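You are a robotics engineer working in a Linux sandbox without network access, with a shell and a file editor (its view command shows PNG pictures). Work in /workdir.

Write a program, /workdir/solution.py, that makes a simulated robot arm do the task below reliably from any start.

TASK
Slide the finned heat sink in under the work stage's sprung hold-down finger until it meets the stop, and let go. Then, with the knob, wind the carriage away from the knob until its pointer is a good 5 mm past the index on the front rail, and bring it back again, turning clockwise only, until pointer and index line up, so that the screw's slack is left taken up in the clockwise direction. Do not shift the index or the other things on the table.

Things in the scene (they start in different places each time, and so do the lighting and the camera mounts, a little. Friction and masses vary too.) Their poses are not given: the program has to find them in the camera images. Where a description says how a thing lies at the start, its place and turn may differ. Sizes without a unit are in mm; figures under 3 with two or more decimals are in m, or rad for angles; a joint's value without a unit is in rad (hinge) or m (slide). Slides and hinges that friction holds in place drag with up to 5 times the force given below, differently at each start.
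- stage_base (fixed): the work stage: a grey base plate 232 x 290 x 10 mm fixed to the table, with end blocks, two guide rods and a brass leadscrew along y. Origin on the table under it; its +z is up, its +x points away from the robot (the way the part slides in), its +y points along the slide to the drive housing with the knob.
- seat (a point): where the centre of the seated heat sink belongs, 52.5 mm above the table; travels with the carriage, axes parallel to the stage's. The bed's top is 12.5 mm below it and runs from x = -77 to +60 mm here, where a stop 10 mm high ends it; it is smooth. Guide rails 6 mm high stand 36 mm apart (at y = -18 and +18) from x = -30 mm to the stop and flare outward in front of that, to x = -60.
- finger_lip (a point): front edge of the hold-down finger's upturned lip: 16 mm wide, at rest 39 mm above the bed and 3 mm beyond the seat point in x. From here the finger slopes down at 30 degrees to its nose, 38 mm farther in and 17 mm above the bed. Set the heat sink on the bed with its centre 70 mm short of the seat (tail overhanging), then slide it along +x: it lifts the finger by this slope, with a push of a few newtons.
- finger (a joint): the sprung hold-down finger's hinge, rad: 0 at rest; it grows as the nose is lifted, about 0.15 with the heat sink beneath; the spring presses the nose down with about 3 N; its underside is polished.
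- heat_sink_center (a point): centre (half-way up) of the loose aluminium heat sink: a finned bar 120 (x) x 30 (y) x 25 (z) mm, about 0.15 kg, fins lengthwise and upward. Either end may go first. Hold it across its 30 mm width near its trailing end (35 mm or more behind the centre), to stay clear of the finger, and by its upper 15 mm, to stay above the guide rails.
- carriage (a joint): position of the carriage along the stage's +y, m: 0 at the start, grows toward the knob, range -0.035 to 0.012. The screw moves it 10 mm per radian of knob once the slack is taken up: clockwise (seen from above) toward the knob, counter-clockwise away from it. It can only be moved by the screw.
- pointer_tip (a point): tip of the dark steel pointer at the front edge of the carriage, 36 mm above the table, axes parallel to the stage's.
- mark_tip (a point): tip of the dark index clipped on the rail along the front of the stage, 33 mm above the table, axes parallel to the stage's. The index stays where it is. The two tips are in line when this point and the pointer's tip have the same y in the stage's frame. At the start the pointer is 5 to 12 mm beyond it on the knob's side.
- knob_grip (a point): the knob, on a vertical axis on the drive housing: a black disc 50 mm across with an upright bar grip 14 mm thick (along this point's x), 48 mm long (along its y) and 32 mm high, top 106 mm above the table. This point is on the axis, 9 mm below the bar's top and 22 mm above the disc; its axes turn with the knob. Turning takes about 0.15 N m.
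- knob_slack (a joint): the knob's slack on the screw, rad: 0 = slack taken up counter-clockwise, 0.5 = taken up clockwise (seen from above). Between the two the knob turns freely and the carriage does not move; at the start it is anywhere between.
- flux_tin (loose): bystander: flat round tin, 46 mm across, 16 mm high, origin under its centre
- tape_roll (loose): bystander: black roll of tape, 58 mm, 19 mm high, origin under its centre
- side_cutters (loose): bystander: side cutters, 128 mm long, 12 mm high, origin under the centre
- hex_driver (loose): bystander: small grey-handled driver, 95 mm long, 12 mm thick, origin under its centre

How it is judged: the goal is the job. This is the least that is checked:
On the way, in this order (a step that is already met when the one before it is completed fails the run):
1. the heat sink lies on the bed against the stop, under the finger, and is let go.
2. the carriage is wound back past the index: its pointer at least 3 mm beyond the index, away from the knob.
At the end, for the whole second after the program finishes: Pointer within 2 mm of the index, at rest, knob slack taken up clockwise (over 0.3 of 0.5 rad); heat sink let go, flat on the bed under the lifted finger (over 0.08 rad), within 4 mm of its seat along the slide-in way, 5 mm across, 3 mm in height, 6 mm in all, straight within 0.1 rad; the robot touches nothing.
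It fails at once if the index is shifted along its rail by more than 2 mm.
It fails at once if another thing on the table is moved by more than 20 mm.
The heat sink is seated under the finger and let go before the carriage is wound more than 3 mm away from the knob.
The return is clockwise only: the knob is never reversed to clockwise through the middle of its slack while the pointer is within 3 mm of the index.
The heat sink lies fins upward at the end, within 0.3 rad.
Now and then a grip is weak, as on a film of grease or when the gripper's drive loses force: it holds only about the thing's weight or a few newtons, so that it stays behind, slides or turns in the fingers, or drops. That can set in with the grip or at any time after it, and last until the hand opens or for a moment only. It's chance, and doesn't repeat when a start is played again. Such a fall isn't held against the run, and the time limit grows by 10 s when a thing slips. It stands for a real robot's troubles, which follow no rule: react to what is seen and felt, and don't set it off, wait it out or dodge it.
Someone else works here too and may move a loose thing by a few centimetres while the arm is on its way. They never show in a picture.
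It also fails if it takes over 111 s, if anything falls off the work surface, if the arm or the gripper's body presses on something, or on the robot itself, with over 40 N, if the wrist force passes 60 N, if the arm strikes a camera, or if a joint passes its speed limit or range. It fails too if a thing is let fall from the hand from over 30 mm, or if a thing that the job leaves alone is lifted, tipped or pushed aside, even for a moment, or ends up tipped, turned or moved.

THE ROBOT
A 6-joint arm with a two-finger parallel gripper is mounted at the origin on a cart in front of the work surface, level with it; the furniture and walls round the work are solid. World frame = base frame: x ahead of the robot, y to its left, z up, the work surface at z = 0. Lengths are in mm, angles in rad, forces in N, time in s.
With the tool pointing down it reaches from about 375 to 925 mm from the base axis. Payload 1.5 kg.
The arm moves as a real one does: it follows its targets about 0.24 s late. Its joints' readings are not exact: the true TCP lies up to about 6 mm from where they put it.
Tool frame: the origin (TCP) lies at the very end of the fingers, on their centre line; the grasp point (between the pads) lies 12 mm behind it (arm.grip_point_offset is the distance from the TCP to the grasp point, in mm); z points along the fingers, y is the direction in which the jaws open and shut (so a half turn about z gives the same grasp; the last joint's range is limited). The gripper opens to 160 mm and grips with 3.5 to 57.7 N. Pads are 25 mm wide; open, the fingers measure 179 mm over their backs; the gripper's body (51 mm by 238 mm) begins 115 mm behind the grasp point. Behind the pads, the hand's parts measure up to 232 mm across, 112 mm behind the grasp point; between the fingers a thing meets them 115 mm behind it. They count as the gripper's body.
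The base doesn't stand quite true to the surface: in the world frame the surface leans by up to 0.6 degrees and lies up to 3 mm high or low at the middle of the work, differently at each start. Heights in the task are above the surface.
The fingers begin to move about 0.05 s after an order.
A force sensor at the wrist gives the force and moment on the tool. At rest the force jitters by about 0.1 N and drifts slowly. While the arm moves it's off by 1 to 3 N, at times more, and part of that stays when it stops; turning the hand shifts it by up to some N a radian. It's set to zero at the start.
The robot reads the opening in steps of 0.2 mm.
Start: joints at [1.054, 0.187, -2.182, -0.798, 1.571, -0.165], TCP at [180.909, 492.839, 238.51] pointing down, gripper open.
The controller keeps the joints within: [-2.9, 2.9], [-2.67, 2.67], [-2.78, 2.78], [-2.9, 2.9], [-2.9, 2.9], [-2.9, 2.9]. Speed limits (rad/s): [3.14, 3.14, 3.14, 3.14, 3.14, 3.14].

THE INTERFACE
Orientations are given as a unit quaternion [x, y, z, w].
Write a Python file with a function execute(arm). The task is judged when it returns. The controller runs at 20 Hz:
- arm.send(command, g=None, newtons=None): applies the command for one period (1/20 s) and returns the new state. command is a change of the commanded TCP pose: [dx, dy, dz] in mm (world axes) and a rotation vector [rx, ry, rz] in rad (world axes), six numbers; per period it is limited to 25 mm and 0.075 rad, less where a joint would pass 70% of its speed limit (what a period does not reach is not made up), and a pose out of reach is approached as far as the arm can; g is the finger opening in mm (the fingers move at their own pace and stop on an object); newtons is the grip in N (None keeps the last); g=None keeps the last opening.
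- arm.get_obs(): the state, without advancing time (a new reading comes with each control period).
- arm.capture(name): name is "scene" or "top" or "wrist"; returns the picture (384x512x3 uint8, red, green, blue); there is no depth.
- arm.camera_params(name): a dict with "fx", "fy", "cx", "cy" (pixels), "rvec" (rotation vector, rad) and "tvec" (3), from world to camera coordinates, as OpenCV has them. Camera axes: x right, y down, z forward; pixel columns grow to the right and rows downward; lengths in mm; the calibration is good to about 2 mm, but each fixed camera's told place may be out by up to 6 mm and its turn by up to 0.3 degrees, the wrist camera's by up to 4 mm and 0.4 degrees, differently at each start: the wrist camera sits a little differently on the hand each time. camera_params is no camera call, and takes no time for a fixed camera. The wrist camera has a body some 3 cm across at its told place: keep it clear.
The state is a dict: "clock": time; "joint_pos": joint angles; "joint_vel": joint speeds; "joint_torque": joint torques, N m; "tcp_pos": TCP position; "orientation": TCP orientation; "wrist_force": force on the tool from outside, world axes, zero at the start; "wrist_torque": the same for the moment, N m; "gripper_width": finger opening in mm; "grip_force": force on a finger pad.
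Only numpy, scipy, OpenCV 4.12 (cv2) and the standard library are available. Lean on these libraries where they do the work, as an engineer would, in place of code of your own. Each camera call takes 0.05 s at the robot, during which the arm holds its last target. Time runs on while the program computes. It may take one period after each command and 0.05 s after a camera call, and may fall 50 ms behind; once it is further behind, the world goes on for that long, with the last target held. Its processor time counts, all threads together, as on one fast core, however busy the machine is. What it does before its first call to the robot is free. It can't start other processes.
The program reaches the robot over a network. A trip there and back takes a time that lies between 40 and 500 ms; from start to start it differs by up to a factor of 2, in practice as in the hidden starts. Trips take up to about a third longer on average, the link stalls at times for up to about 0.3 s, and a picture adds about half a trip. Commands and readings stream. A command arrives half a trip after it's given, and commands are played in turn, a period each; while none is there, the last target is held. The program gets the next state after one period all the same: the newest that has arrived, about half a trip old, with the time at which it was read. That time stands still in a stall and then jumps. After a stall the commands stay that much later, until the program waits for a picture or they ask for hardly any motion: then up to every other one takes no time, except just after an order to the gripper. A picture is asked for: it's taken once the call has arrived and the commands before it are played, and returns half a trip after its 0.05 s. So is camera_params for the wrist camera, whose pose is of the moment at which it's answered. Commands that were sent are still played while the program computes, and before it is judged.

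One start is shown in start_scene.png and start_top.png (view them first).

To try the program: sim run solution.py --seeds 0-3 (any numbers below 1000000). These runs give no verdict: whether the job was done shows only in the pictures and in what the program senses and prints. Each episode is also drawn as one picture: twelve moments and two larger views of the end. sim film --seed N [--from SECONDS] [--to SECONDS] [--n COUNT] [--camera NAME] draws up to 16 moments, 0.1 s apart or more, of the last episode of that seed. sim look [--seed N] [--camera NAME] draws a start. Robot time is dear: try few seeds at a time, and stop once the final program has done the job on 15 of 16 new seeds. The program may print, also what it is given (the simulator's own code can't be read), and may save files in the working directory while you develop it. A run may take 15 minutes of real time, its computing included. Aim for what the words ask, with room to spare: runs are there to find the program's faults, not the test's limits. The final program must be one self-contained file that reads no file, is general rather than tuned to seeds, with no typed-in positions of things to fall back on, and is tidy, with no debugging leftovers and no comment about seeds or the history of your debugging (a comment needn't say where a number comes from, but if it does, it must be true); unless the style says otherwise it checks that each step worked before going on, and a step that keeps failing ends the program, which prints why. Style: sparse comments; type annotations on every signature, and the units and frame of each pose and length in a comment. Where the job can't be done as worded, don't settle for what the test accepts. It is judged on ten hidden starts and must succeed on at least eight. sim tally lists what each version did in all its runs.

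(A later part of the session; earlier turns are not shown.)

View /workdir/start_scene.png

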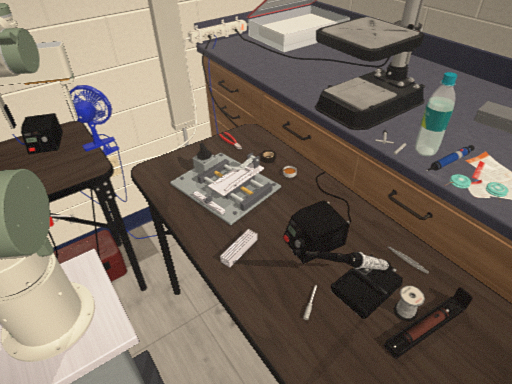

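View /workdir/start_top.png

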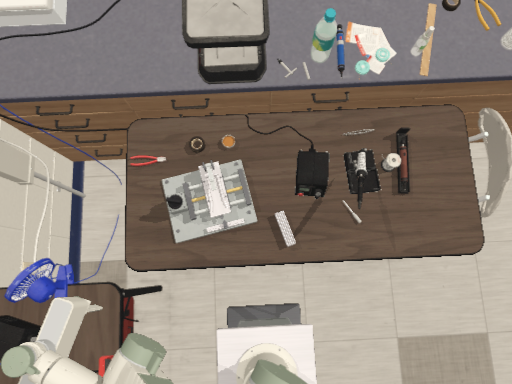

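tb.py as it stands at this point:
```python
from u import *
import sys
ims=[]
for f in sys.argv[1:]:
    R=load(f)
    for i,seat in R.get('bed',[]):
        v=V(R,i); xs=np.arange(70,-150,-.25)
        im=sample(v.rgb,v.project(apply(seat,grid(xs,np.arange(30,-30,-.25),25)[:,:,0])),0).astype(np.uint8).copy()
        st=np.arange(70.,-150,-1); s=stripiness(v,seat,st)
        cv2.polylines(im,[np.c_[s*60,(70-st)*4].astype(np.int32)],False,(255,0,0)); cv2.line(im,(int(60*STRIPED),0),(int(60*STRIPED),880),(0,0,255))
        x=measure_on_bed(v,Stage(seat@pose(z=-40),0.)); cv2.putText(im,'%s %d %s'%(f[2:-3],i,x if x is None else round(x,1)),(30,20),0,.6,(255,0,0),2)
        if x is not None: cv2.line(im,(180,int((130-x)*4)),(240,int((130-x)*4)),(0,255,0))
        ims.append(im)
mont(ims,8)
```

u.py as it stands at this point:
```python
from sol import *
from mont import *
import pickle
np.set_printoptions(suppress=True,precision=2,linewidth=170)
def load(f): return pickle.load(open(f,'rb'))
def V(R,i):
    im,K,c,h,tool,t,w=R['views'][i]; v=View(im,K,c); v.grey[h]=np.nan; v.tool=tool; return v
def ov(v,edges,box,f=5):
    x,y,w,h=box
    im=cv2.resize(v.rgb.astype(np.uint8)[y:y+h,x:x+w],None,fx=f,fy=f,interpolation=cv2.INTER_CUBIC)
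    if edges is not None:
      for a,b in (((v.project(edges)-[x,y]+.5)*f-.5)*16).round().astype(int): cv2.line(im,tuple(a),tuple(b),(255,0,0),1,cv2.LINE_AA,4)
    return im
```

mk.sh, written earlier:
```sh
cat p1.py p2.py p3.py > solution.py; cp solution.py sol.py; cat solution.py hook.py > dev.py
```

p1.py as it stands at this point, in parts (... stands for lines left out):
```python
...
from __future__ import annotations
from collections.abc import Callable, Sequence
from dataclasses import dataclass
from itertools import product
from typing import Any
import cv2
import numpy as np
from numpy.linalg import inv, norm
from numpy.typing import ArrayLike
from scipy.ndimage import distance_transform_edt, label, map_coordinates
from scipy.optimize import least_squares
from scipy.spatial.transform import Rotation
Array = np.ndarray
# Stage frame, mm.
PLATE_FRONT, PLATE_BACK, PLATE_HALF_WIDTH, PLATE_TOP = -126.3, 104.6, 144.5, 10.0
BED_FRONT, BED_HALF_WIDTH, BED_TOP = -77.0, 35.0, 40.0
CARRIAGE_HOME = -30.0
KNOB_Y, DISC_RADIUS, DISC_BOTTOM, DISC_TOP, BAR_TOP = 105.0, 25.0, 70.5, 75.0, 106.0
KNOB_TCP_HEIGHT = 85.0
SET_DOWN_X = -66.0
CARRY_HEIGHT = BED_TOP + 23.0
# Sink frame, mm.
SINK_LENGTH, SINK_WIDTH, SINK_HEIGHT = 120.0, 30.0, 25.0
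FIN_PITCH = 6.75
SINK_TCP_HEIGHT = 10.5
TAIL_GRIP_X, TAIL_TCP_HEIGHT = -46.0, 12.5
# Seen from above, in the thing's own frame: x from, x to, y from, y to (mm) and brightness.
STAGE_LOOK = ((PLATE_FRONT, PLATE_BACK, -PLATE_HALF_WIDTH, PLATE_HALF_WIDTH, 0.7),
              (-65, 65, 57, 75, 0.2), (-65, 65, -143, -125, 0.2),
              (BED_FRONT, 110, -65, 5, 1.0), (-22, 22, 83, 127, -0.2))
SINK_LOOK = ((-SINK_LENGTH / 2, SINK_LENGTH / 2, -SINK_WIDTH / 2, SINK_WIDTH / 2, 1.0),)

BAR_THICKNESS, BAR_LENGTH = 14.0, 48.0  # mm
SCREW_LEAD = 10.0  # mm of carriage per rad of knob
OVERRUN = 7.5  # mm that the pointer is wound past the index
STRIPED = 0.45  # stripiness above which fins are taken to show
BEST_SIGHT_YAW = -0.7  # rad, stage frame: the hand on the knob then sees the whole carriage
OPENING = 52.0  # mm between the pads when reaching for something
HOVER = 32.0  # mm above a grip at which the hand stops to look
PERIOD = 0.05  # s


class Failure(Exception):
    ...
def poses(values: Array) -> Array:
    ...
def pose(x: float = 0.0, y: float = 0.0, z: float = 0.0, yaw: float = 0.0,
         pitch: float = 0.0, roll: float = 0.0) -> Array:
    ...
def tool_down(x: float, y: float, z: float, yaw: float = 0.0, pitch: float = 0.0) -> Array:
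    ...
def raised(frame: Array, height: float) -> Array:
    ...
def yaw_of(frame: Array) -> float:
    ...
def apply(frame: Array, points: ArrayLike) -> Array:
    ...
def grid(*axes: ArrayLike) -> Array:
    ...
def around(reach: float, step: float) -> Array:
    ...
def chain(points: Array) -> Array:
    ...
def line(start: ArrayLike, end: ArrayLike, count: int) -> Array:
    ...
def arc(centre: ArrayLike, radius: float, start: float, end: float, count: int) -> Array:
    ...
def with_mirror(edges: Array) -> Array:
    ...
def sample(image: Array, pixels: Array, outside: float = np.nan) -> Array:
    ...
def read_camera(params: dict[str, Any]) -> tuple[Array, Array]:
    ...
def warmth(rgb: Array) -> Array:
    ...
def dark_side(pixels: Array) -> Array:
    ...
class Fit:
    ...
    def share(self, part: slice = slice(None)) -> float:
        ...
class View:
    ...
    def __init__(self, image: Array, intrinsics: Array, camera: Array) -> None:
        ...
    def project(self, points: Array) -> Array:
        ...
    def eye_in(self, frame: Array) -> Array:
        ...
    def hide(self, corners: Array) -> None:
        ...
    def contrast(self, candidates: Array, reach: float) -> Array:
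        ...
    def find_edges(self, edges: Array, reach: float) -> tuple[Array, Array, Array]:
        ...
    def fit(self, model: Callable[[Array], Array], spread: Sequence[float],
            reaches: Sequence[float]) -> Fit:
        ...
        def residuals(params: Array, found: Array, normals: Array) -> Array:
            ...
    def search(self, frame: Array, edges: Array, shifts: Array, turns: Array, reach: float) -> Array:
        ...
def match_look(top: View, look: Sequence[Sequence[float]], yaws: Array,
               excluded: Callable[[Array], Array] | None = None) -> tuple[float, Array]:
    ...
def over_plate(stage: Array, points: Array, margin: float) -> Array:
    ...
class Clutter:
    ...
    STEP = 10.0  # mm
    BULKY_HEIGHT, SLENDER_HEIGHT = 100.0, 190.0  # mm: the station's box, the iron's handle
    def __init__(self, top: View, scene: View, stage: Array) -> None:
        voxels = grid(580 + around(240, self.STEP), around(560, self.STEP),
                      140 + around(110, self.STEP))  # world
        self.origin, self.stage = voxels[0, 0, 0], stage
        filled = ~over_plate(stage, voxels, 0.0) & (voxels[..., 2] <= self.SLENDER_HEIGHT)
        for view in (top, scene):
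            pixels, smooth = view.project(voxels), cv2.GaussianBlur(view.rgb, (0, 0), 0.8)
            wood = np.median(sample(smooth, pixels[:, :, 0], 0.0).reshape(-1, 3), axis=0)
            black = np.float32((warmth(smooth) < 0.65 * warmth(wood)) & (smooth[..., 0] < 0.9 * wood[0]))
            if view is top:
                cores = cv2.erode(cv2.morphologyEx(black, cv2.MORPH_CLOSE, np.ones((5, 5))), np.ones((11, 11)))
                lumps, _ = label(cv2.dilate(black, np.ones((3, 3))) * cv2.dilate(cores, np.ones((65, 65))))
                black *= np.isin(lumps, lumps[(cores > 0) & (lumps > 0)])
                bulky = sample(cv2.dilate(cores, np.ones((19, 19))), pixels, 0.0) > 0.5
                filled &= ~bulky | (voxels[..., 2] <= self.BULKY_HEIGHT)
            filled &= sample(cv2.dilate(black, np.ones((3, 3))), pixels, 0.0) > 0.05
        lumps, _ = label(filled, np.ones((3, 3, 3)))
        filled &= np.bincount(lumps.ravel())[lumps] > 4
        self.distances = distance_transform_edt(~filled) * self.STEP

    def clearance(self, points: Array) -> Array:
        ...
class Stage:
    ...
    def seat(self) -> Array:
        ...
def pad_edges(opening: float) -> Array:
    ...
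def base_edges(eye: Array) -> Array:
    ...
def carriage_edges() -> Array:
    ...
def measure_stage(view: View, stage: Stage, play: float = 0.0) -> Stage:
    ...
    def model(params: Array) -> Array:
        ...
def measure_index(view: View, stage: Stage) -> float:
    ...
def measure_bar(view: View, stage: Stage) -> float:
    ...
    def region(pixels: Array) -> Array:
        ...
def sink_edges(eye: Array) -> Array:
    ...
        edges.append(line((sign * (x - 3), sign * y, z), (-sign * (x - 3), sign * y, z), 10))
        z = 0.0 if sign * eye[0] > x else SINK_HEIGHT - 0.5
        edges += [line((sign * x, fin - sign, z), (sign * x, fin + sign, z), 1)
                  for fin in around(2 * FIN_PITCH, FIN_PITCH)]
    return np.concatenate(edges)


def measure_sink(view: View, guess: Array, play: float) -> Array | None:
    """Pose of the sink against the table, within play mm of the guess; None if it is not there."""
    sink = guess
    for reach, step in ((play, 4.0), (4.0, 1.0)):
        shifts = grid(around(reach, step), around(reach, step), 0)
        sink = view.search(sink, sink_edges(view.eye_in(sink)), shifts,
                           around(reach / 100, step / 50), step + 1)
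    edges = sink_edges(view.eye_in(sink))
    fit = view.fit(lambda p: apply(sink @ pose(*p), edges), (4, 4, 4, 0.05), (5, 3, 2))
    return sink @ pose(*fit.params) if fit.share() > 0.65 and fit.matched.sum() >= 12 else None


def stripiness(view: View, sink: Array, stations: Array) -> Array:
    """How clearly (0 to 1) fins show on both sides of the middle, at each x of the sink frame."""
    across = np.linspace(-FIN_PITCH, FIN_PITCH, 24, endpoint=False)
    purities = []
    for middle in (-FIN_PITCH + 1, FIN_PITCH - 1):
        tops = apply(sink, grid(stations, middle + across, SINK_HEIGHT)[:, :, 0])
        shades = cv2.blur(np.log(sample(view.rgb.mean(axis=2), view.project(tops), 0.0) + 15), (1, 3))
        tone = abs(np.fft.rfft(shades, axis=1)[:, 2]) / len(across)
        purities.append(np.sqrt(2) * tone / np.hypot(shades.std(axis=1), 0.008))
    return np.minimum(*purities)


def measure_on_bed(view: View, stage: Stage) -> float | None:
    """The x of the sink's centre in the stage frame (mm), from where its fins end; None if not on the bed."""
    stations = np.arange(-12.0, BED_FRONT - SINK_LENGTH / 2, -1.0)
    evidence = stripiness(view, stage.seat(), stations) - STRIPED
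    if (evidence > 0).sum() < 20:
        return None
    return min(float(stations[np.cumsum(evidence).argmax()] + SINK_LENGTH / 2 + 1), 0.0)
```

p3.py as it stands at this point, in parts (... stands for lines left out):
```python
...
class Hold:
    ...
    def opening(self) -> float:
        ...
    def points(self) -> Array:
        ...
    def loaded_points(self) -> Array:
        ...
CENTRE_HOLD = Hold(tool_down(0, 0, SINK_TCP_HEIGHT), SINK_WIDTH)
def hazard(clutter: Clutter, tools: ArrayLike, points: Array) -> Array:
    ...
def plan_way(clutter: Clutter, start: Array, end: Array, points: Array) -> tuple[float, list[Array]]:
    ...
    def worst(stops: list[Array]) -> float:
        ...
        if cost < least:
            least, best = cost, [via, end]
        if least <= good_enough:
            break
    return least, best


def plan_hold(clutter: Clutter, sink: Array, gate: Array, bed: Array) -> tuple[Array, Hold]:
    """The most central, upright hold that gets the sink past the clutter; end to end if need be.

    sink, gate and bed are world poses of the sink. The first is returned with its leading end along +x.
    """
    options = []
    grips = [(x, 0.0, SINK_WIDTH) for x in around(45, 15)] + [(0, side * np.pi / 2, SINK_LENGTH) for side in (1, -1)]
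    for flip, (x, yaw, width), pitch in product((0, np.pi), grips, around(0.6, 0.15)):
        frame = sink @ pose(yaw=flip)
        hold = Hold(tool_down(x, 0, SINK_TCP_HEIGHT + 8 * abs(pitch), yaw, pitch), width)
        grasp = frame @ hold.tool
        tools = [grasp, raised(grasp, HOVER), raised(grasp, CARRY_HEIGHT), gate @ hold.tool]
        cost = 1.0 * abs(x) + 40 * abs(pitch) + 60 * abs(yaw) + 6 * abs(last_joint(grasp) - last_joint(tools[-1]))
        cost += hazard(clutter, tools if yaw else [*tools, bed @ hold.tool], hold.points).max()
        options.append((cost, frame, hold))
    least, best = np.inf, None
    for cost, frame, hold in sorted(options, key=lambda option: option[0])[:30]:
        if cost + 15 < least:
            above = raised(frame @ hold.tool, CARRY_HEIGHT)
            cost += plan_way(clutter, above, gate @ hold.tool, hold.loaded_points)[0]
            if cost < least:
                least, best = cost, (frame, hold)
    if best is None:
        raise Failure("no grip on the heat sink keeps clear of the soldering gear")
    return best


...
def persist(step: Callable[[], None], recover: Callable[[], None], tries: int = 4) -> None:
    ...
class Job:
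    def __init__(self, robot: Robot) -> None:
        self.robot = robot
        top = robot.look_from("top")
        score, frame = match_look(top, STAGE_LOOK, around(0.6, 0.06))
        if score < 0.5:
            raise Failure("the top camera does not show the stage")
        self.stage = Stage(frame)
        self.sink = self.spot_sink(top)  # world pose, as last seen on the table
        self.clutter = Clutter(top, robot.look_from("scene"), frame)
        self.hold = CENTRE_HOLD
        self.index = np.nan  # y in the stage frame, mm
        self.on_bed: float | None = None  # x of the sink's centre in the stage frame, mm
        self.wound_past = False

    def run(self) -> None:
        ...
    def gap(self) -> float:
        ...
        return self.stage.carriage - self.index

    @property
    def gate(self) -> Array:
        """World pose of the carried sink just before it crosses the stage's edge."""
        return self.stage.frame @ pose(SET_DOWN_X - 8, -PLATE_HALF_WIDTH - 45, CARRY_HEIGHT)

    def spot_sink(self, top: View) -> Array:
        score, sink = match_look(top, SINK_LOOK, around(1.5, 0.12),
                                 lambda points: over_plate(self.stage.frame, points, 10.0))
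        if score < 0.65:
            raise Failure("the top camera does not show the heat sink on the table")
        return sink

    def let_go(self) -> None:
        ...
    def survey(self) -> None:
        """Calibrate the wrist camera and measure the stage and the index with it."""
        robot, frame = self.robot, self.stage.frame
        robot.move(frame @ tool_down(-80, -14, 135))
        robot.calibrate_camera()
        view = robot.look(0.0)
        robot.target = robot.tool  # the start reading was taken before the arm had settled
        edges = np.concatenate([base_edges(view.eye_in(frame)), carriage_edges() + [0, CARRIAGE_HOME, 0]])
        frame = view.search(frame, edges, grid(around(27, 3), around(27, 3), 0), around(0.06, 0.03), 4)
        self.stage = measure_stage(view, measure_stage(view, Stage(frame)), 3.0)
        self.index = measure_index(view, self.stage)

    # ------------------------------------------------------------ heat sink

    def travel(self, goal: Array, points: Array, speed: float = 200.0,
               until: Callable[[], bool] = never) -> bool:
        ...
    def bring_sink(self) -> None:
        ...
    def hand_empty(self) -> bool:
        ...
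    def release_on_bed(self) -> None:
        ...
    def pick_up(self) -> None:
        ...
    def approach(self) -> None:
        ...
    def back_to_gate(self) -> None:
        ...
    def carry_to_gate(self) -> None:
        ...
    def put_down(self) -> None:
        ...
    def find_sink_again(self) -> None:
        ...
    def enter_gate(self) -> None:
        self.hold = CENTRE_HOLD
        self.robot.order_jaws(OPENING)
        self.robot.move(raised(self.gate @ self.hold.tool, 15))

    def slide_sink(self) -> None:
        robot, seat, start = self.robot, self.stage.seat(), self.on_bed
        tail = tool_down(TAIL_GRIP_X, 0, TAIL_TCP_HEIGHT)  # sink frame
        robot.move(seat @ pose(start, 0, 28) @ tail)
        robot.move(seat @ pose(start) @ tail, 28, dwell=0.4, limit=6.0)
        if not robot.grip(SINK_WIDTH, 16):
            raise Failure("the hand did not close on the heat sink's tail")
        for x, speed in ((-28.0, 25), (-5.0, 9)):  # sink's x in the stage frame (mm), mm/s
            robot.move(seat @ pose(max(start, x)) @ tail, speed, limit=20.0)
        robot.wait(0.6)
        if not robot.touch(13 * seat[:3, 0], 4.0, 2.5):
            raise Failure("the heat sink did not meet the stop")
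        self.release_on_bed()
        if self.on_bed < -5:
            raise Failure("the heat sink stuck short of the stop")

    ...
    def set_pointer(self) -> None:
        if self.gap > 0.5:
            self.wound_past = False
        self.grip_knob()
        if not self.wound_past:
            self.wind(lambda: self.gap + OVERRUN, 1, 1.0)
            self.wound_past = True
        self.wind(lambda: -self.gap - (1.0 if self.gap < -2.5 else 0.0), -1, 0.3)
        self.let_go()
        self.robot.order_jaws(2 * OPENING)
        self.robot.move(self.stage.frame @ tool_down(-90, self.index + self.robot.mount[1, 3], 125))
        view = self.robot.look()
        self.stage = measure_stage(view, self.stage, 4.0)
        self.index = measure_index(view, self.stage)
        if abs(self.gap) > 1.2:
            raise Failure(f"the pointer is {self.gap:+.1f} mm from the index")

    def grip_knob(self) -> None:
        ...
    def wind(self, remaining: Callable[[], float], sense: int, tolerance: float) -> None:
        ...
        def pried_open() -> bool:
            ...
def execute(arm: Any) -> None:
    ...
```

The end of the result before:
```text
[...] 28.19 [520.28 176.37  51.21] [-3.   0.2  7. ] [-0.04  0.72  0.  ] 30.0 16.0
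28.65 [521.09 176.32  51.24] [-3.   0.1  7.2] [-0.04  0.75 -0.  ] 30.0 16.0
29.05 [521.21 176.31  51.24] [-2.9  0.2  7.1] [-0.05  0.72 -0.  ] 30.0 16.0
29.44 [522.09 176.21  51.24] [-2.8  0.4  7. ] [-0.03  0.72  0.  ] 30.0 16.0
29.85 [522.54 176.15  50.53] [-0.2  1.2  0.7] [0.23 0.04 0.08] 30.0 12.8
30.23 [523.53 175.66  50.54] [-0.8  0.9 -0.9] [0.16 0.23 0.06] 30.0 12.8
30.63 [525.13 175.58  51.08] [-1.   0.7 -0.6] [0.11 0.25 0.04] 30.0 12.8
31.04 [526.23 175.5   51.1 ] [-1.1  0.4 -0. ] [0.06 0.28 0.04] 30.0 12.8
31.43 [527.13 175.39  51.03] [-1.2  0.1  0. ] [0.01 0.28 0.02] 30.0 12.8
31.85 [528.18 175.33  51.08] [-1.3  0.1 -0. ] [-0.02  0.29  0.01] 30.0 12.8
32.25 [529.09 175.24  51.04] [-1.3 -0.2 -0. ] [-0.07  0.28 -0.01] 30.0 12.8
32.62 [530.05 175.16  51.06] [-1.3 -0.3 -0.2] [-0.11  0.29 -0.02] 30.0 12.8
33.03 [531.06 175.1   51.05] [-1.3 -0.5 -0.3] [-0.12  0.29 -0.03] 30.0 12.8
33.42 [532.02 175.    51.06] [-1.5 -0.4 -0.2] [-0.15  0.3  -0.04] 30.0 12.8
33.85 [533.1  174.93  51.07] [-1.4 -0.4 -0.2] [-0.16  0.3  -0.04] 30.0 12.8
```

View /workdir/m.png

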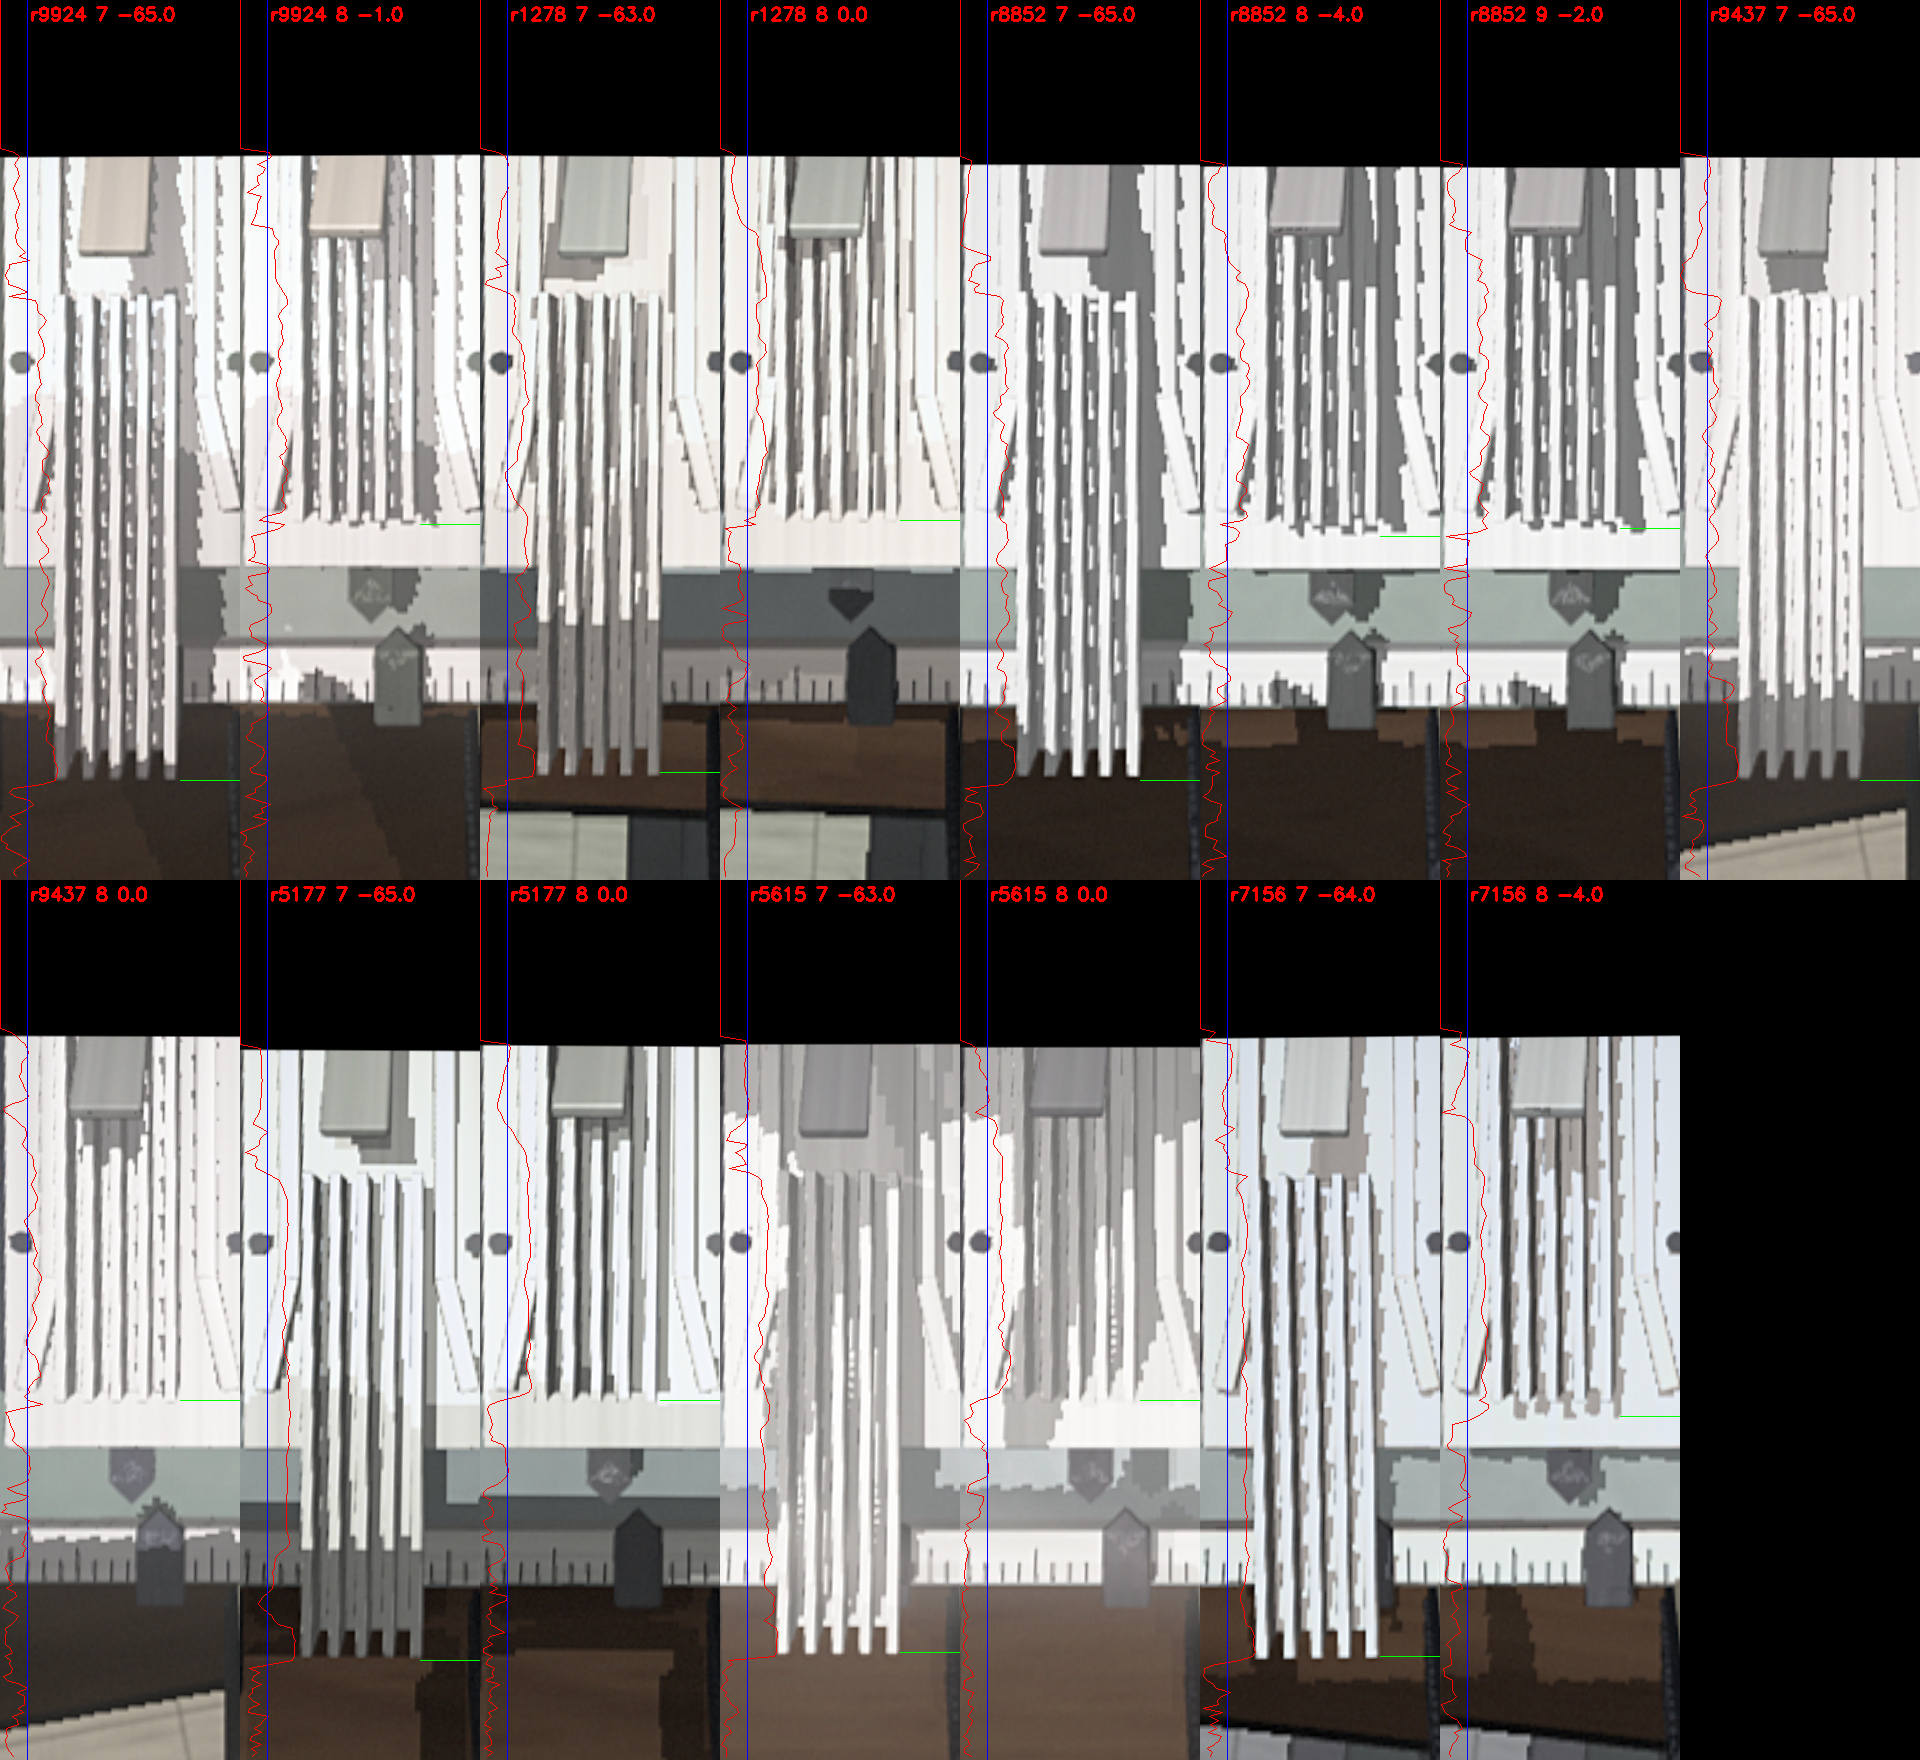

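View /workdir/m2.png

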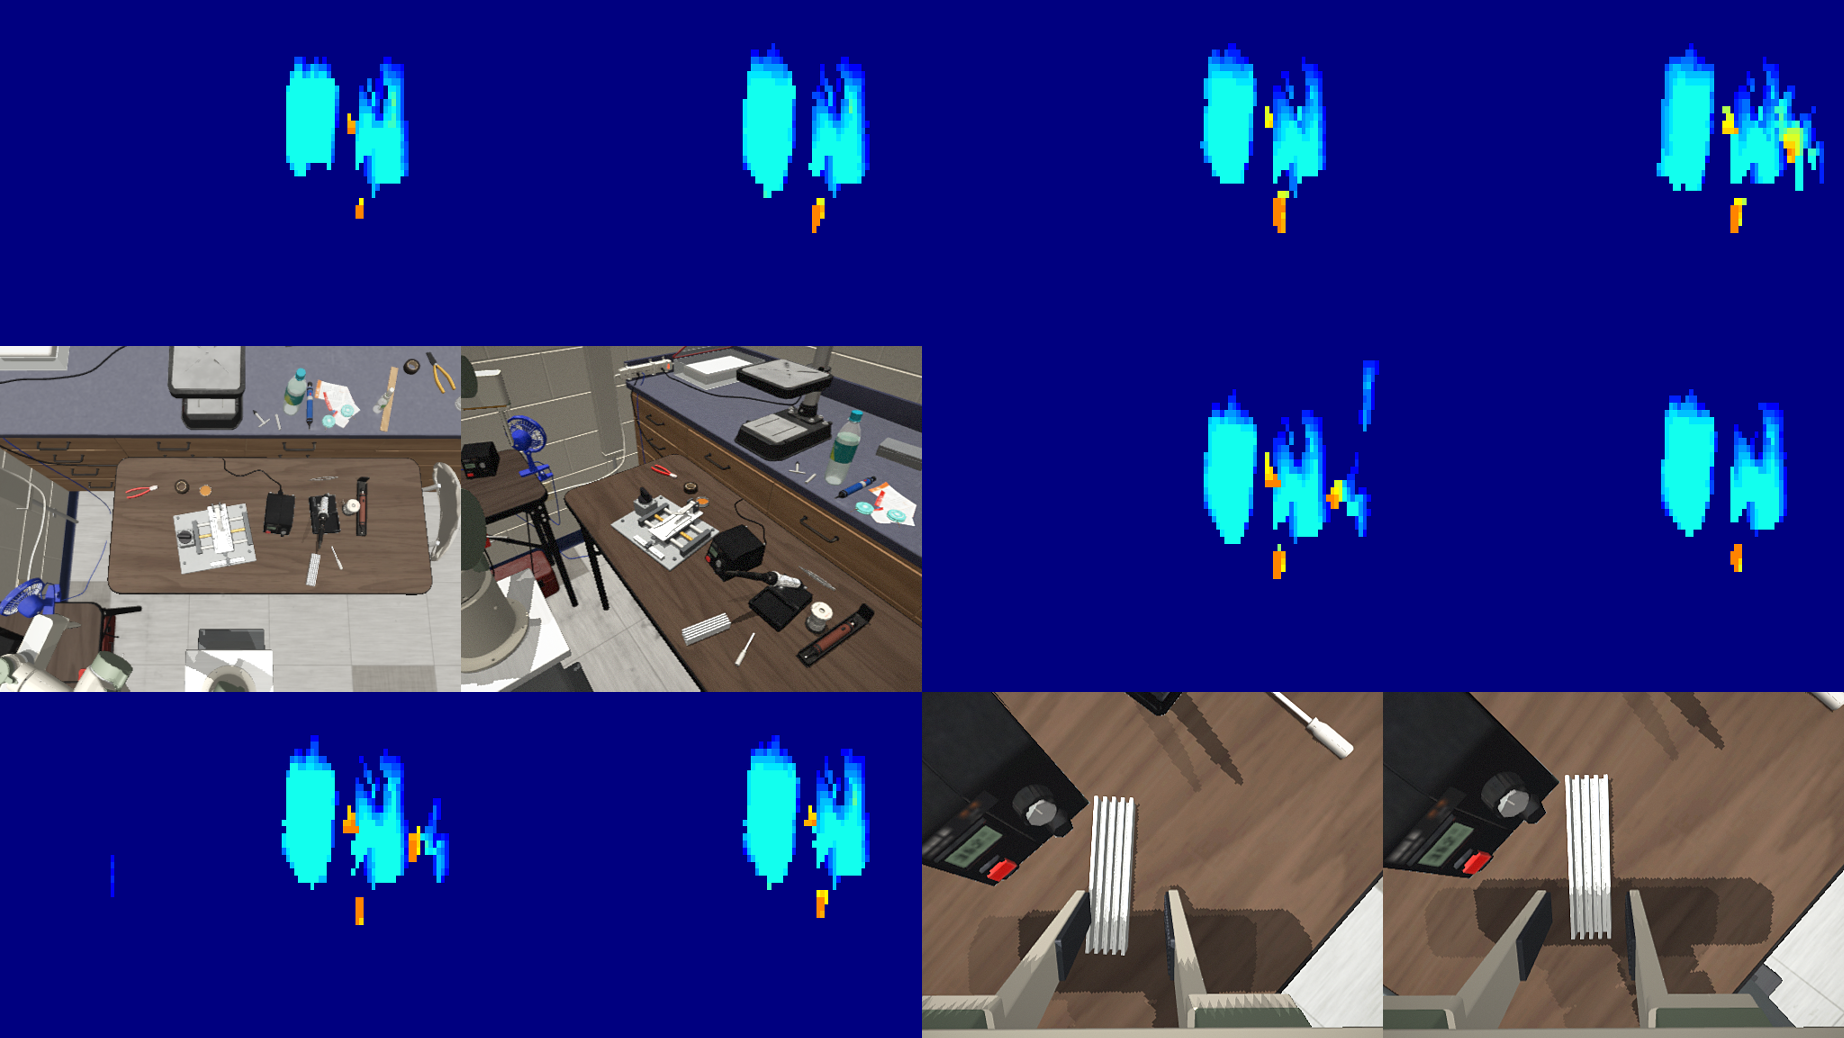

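```bash
cd /workdir; python3 - <<'E'
s=open('p1.py').read()
s=s[:s.index("def measure_sink")]+'''def measure_sink(view: View, guess: Array, play: float) -> Array | None:
    """World pose of the sink, seen against the table within play mm of the guess; None if not there."""
    sink = guess
    for reach, step, heights in ((play, 4.0, [0]), (4.0, 1.0, [0]), (3.0, 1.0, around(10, 2))):  # mm
        shifts = grid(around(reach, step), around(reach, step), heights)
        sink = view.search(sink, sink_edges(view.eye_in(sink)), shifts, around(reach / 100, step / 50), step + 0.5)
    edges = sink_edges(view.eye_in(sink))
    fit = view.fit(lambda p: apply(sink @ pose(*p), edges), (4, 4, 6, 0.05), (5, 3, 2))
    return sink @ pose(*fit.params) if fit.share() > 0.65 and fit.matched.sum() >= 12 else None


def stripiness(view: View, sink: Array, stations: Array) -> Array:
    """How well (up to 1) the picture repeats from fin to fin, at each x (mm) of the sink frame."""
    pitch = 13  # samples per fin
    tops = apply(sink, grid(stations, around(2 * FIN_PITCH, FIN_PITCH / pitch), SINK_HEIGHT)[:, :, 0])
    shades = cv2.blur(np.log(sample(view.rgb.mean(axis=2), view.project(tops), 0.0) + 15), (1, 3))
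    ripple = np.tanh((shades - cv2.blur(shades, (pitch, 1))) / 0.04)
    return (ripple[:, pitch:] * ripple[:, :-pitch]).mean(axis=1) / ((ripple ** 2).mean(axis=1) + 0.05)


def measure_on_bed(view: View, stage: Stage) -> float | None:
    """The x of the sink's centre in the stage frame (mm), from where its fins end; None if not on the bed."""
    stations = np.arange(-12.0, BED_FRONT - SINK_LENGTH / 2, -1.0)
    evidence = stripiness(view, stage.seat(), stations) - STRIPED
    if (evidence > 0).sum() < 20:
        return None
    centre = min(float(stations[np.cumsum(evidence).argmax()]) + SINK_LENGTH / 2 + 1, 0.0)
    # The fins' shadow is striped too, but unlike the sink it cannot hide the bed's front edge.
    _, normals, _ = view.find_edges(apply(stage.seat(), line((BED_FRONT, 15, 0), (BED_FRONT, -10, 0), 6)), 1.5)
    return max(centre, NEARLY_SEATED) if centre > -45 and normals.any(axis=1).mean() > 0.7 else centre
'''
s=s.replace("STRIPED = 0.45","STRIPED = 0.35").replace("CARRY_HEIGHT =","NEARLY_SEATED = -12.0  # from this x on, the sink has lifted the finger and only the stop resists it\nCARRY_HEIGHT =")
s=s.replace("            filled &= sample(cv2.dilate(black, np.ones((3, 3)))","            else:\n                black = cv2.erode(cv2.dilate(black, np.ones((15, 15))), np.ones((13, 13)))\n            filled &= sample(cv2.dilate(black, np.ones((3, 3)))")
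open('p1.py','w').write(s)
s=open('p3.py').read()
a=s.index("    @property\n    def gate"); b=s.index("    def spot_sink")
s=s[:a]+s[b:]
s=s.replace("def plan_hold(",'''def plan_gate(clutter: Clutter, stage: Array) -> Array:
    """World pose in the open, beside the stage, at which the carried sink is checked."""
    gates = [stage @ pose(SET_DOWN_X - back, -PLATE_HALF_WIDTH - 45, CARRY_HEIGHT) for back in range(10, 100, 15)]
    points = np.concatenate([CENTRE_HOLD.loaded_points, CENTRE_HOLD.loaded_points + (15, 0, 0)])
    return gates[int(hazard(clutter, gates @ CENTRE_HOLD.tool, points).argmin())]


def plan_hold(''',1)
s=s.replace("        self.hold = CENTRE_HOLD\n        self.index","        self.gate = plan_gate(self.clutter, frame)\n        self.hold = CENTRE_HOLD\n        self.index")
s=s.replace("        self.index = measure_index(view, self.stage)\n\n    # ---","        self.index = measure_index(view, self.stage)\n        self.gate = plan_gate(self.clutter, self.stage.frame)\n\n    # ---")
a=s.index("        for x, speed in ((-28"); b=s.index('            raise Failure("the heat sink stuck')
s=s[:a]+'''        if start < NEARLY_SEATED:
            for x, speed in ((-28.0, 25), (-6.0, 9)):  # sink's x in the stage frame (mm), mm/s
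                start = max(start, x)
                robot.move(seat @ pose(start) @ tail, speed, limit=22.0)
        robot.wait(0.6)
        if not robot.touch((7 - start) * seat[:3, 0], 4.0, 2.5):
            raise Failure("the heat sink did not meet the stop")
        self.release_on_bed()
        if self.on_bed < NEARLY_SEATED:
'''+s[b:]
open('p3.py','w').write(s)
E
sh mk.sh; python3 tb.py $(grep -o 'd/r[0-9]*.pk' out100.txt) d/s20.pk d/s26b.pk d/s31.pk; python3 -c "
import cv2;i=cv2.imread('m.png');cv2.imwrite('m.png',cv2.vconcat([i[k*880+150:k*880+820] for k in range(3)]))"; cat > t3.py <<'E'
from u import *
import re
rng=np.random.default_rng(0)
for f in re.findall('d/r[0-9]*.pk',open('out100.txt').read())+['d/s1.pk','d/s20.pk','d/s26b.pk','d/s31.pk']:
    R=load(f);top=V(R,0); s,fr=match_look(top,STAGE_LOOK,around(.6,.06)); cl=Clutter(top,V(R,1),fr); g=plan_gate(cl,fr)
    print(f,cl.clearance(np.linspace((498,-314,181),(621,-349,98),8)).round(),(inv(fr)@g)[0,3].round(),[measure_on_bed(V(R,i),Stage(seat@pose(z=-40),0.)) for i,seat in R.get('bed',[])])
    if len(R['views'])<6: continue
    sk=match_look(top,SINK_LOOK,around(1.5,.12),lambda p:over_plate(fr,p,10))[1]
    for i in (4,5):
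        v=V(R,i); k=measure_sink(v,sk,52); o=[measure_sink(v,k@pose(*rng.uniform(-1,1,4)*[35,35,6,.3]),52) for _ in range(12)]
        n=sum(x is None for x in o); o=np.array([x[:3,3] for x in o if x is not None]); print('    ',i,n,np.median(o,0),np.ptp(o,axis=0),np.percentile(stripiness(v,k,around(50,1)),[50,75]))
E
OMP_NUM_THREADS=1 python3 t3.py
```

View /workdir/m.png

```text
undefined set() unused {'ArrayLike', 'Array', 'Sequence', 'Any', 'execute', 'annotations', 'Callable'}
d/r9924.pk [23. 12.  3. 21. 37. 25. 10.  0.] -76.0 [-65.0, 0.0]
     4 0 [ 494.21 -203.63    2.02] [0.   0.01 0.02] [0.79 0.81]
     5 0 [ 494.28 -202.73    2.6 ] [0.   0.01 0.01] [0.76 0.8 ]
d/r1278.pk [13.  4.  5. 12. 31. 22. 10.  0.] -76.0 [-64.0, 0.0]
     4 0 [478.08 -71.94  -1.99] [0.   0.01 0.02] [0.67 0.71]
     5 0 [478.17 -71.38  -2.24] [0.   0.01 0.02] [0.81 0.83]
d/r8852.pk [ 2.  0.  3.  5. 21. 23. 10.  0.] -76.0 [-65.0, 0.0, -2.0]
     4 0 [ 467.86 -121.04   -0.74] [0.01 0.01 0.03] [0.21 0.42]
     5 1 [ 467.12 -119.52   -0.94] [0.01 0.01 0.04] [0.82 0.92]
d/r1890.pk [15. 11. 14. 16. 31. 23. 10.  0.] -136.0 []
d/r9437.pk [ 6.  4.  6. 23. 35. 23. 10.  0.] -76.0 [-65.0, 0.0]
     4 1 [ 528.47 -226.85    1.46] [0.01 0.1  0.09] [0.08 0.16]
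     5 0 [ 527.49 -228.02    0.35] [0.   0.   0.03] [0.75 0.77]
d/r5177.pk [19. 11. 12. 16. 30. 23. 10.  0.] -76.0 [-64.0, 0.0]
     4 0 [ 522.43 -201.86    4.6 ] [2.05 1.49 9.36] [0.77 0.8 ]
     5 0 [ 522.45 -201.54    5.12] [0.   0.   0.01] [0.83 0.84]
d/r5615.pk [ 6.  0.  4. 16. 32. 23. 10.  0.] -76.0 [-64.0, 0.0]
     4 0 [ 481.09 -221.81   -0.36] [0.   0.   0.01] [0.87 0.89]
     5 0 [ 481.54 -221.54   -0.47] [0.01 0.01 0.03] [0.83 0.88]
d/r7156.pk [12.  0.  1. 12. 32. 24. 10.  0.] -76.0 [-66.0, -4.0]
     4 0 [ 456.77 -352.12    5.27] [0.01 0.   0.02] [0.83 0.86]
     5 0 [ 456.78 -352.01    5.27] [0.02 0.01 0.04] [0.87 0.89]
d/s1.pk [13.  9.  8. 14. 33. 25. 10.  0.] -76.0 []
     4 0 [ 489.73 -131.3     2.29] [0.   0.   0.01] [0.72 0.76]
     5 0 [ 489.71 -131.17    2.89] [0.   0.   0.01] [0.77 0.86]
d/s20.pk [ 2.  1.  1. 12. 32. 23. 10.  0.] -76.0 [-64.0, -64.0, 0.0]
     4 0 [ 415.07 -309.49    3.47] [0.01 0.01 0.02] [0.5  0.56]
     5 0 [ 414.16 -308.02    2.5 ] [0.03 0.04 0.08] [0.78 0.82]
d/s26b.pk [ 6.  9.  6. 23. 34. 22. 10.  0.] -76.0 [-65.0, 0.0]
     4 0 [ 455.48 -323.33    0.98] [0.01 0.01 0.02] [0.75 0.8 ]
     5 0 [ 455.66 -323.42    2.  ] [0.   0.   0.02] [0.81 0.82]
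d/s31.pk [14.  4.  4. 14. 32. 23. 10.  0.] -76.0 [-63.0, -2.0]
     4 0 [ 501.24 -315.85    0.79] [2.56 6.28 5.23] [0.72 0.78]
     5 1 [ 501.1  -314.9     1.15] [0.01 0.05 0.07] [0.73 0.76]
```

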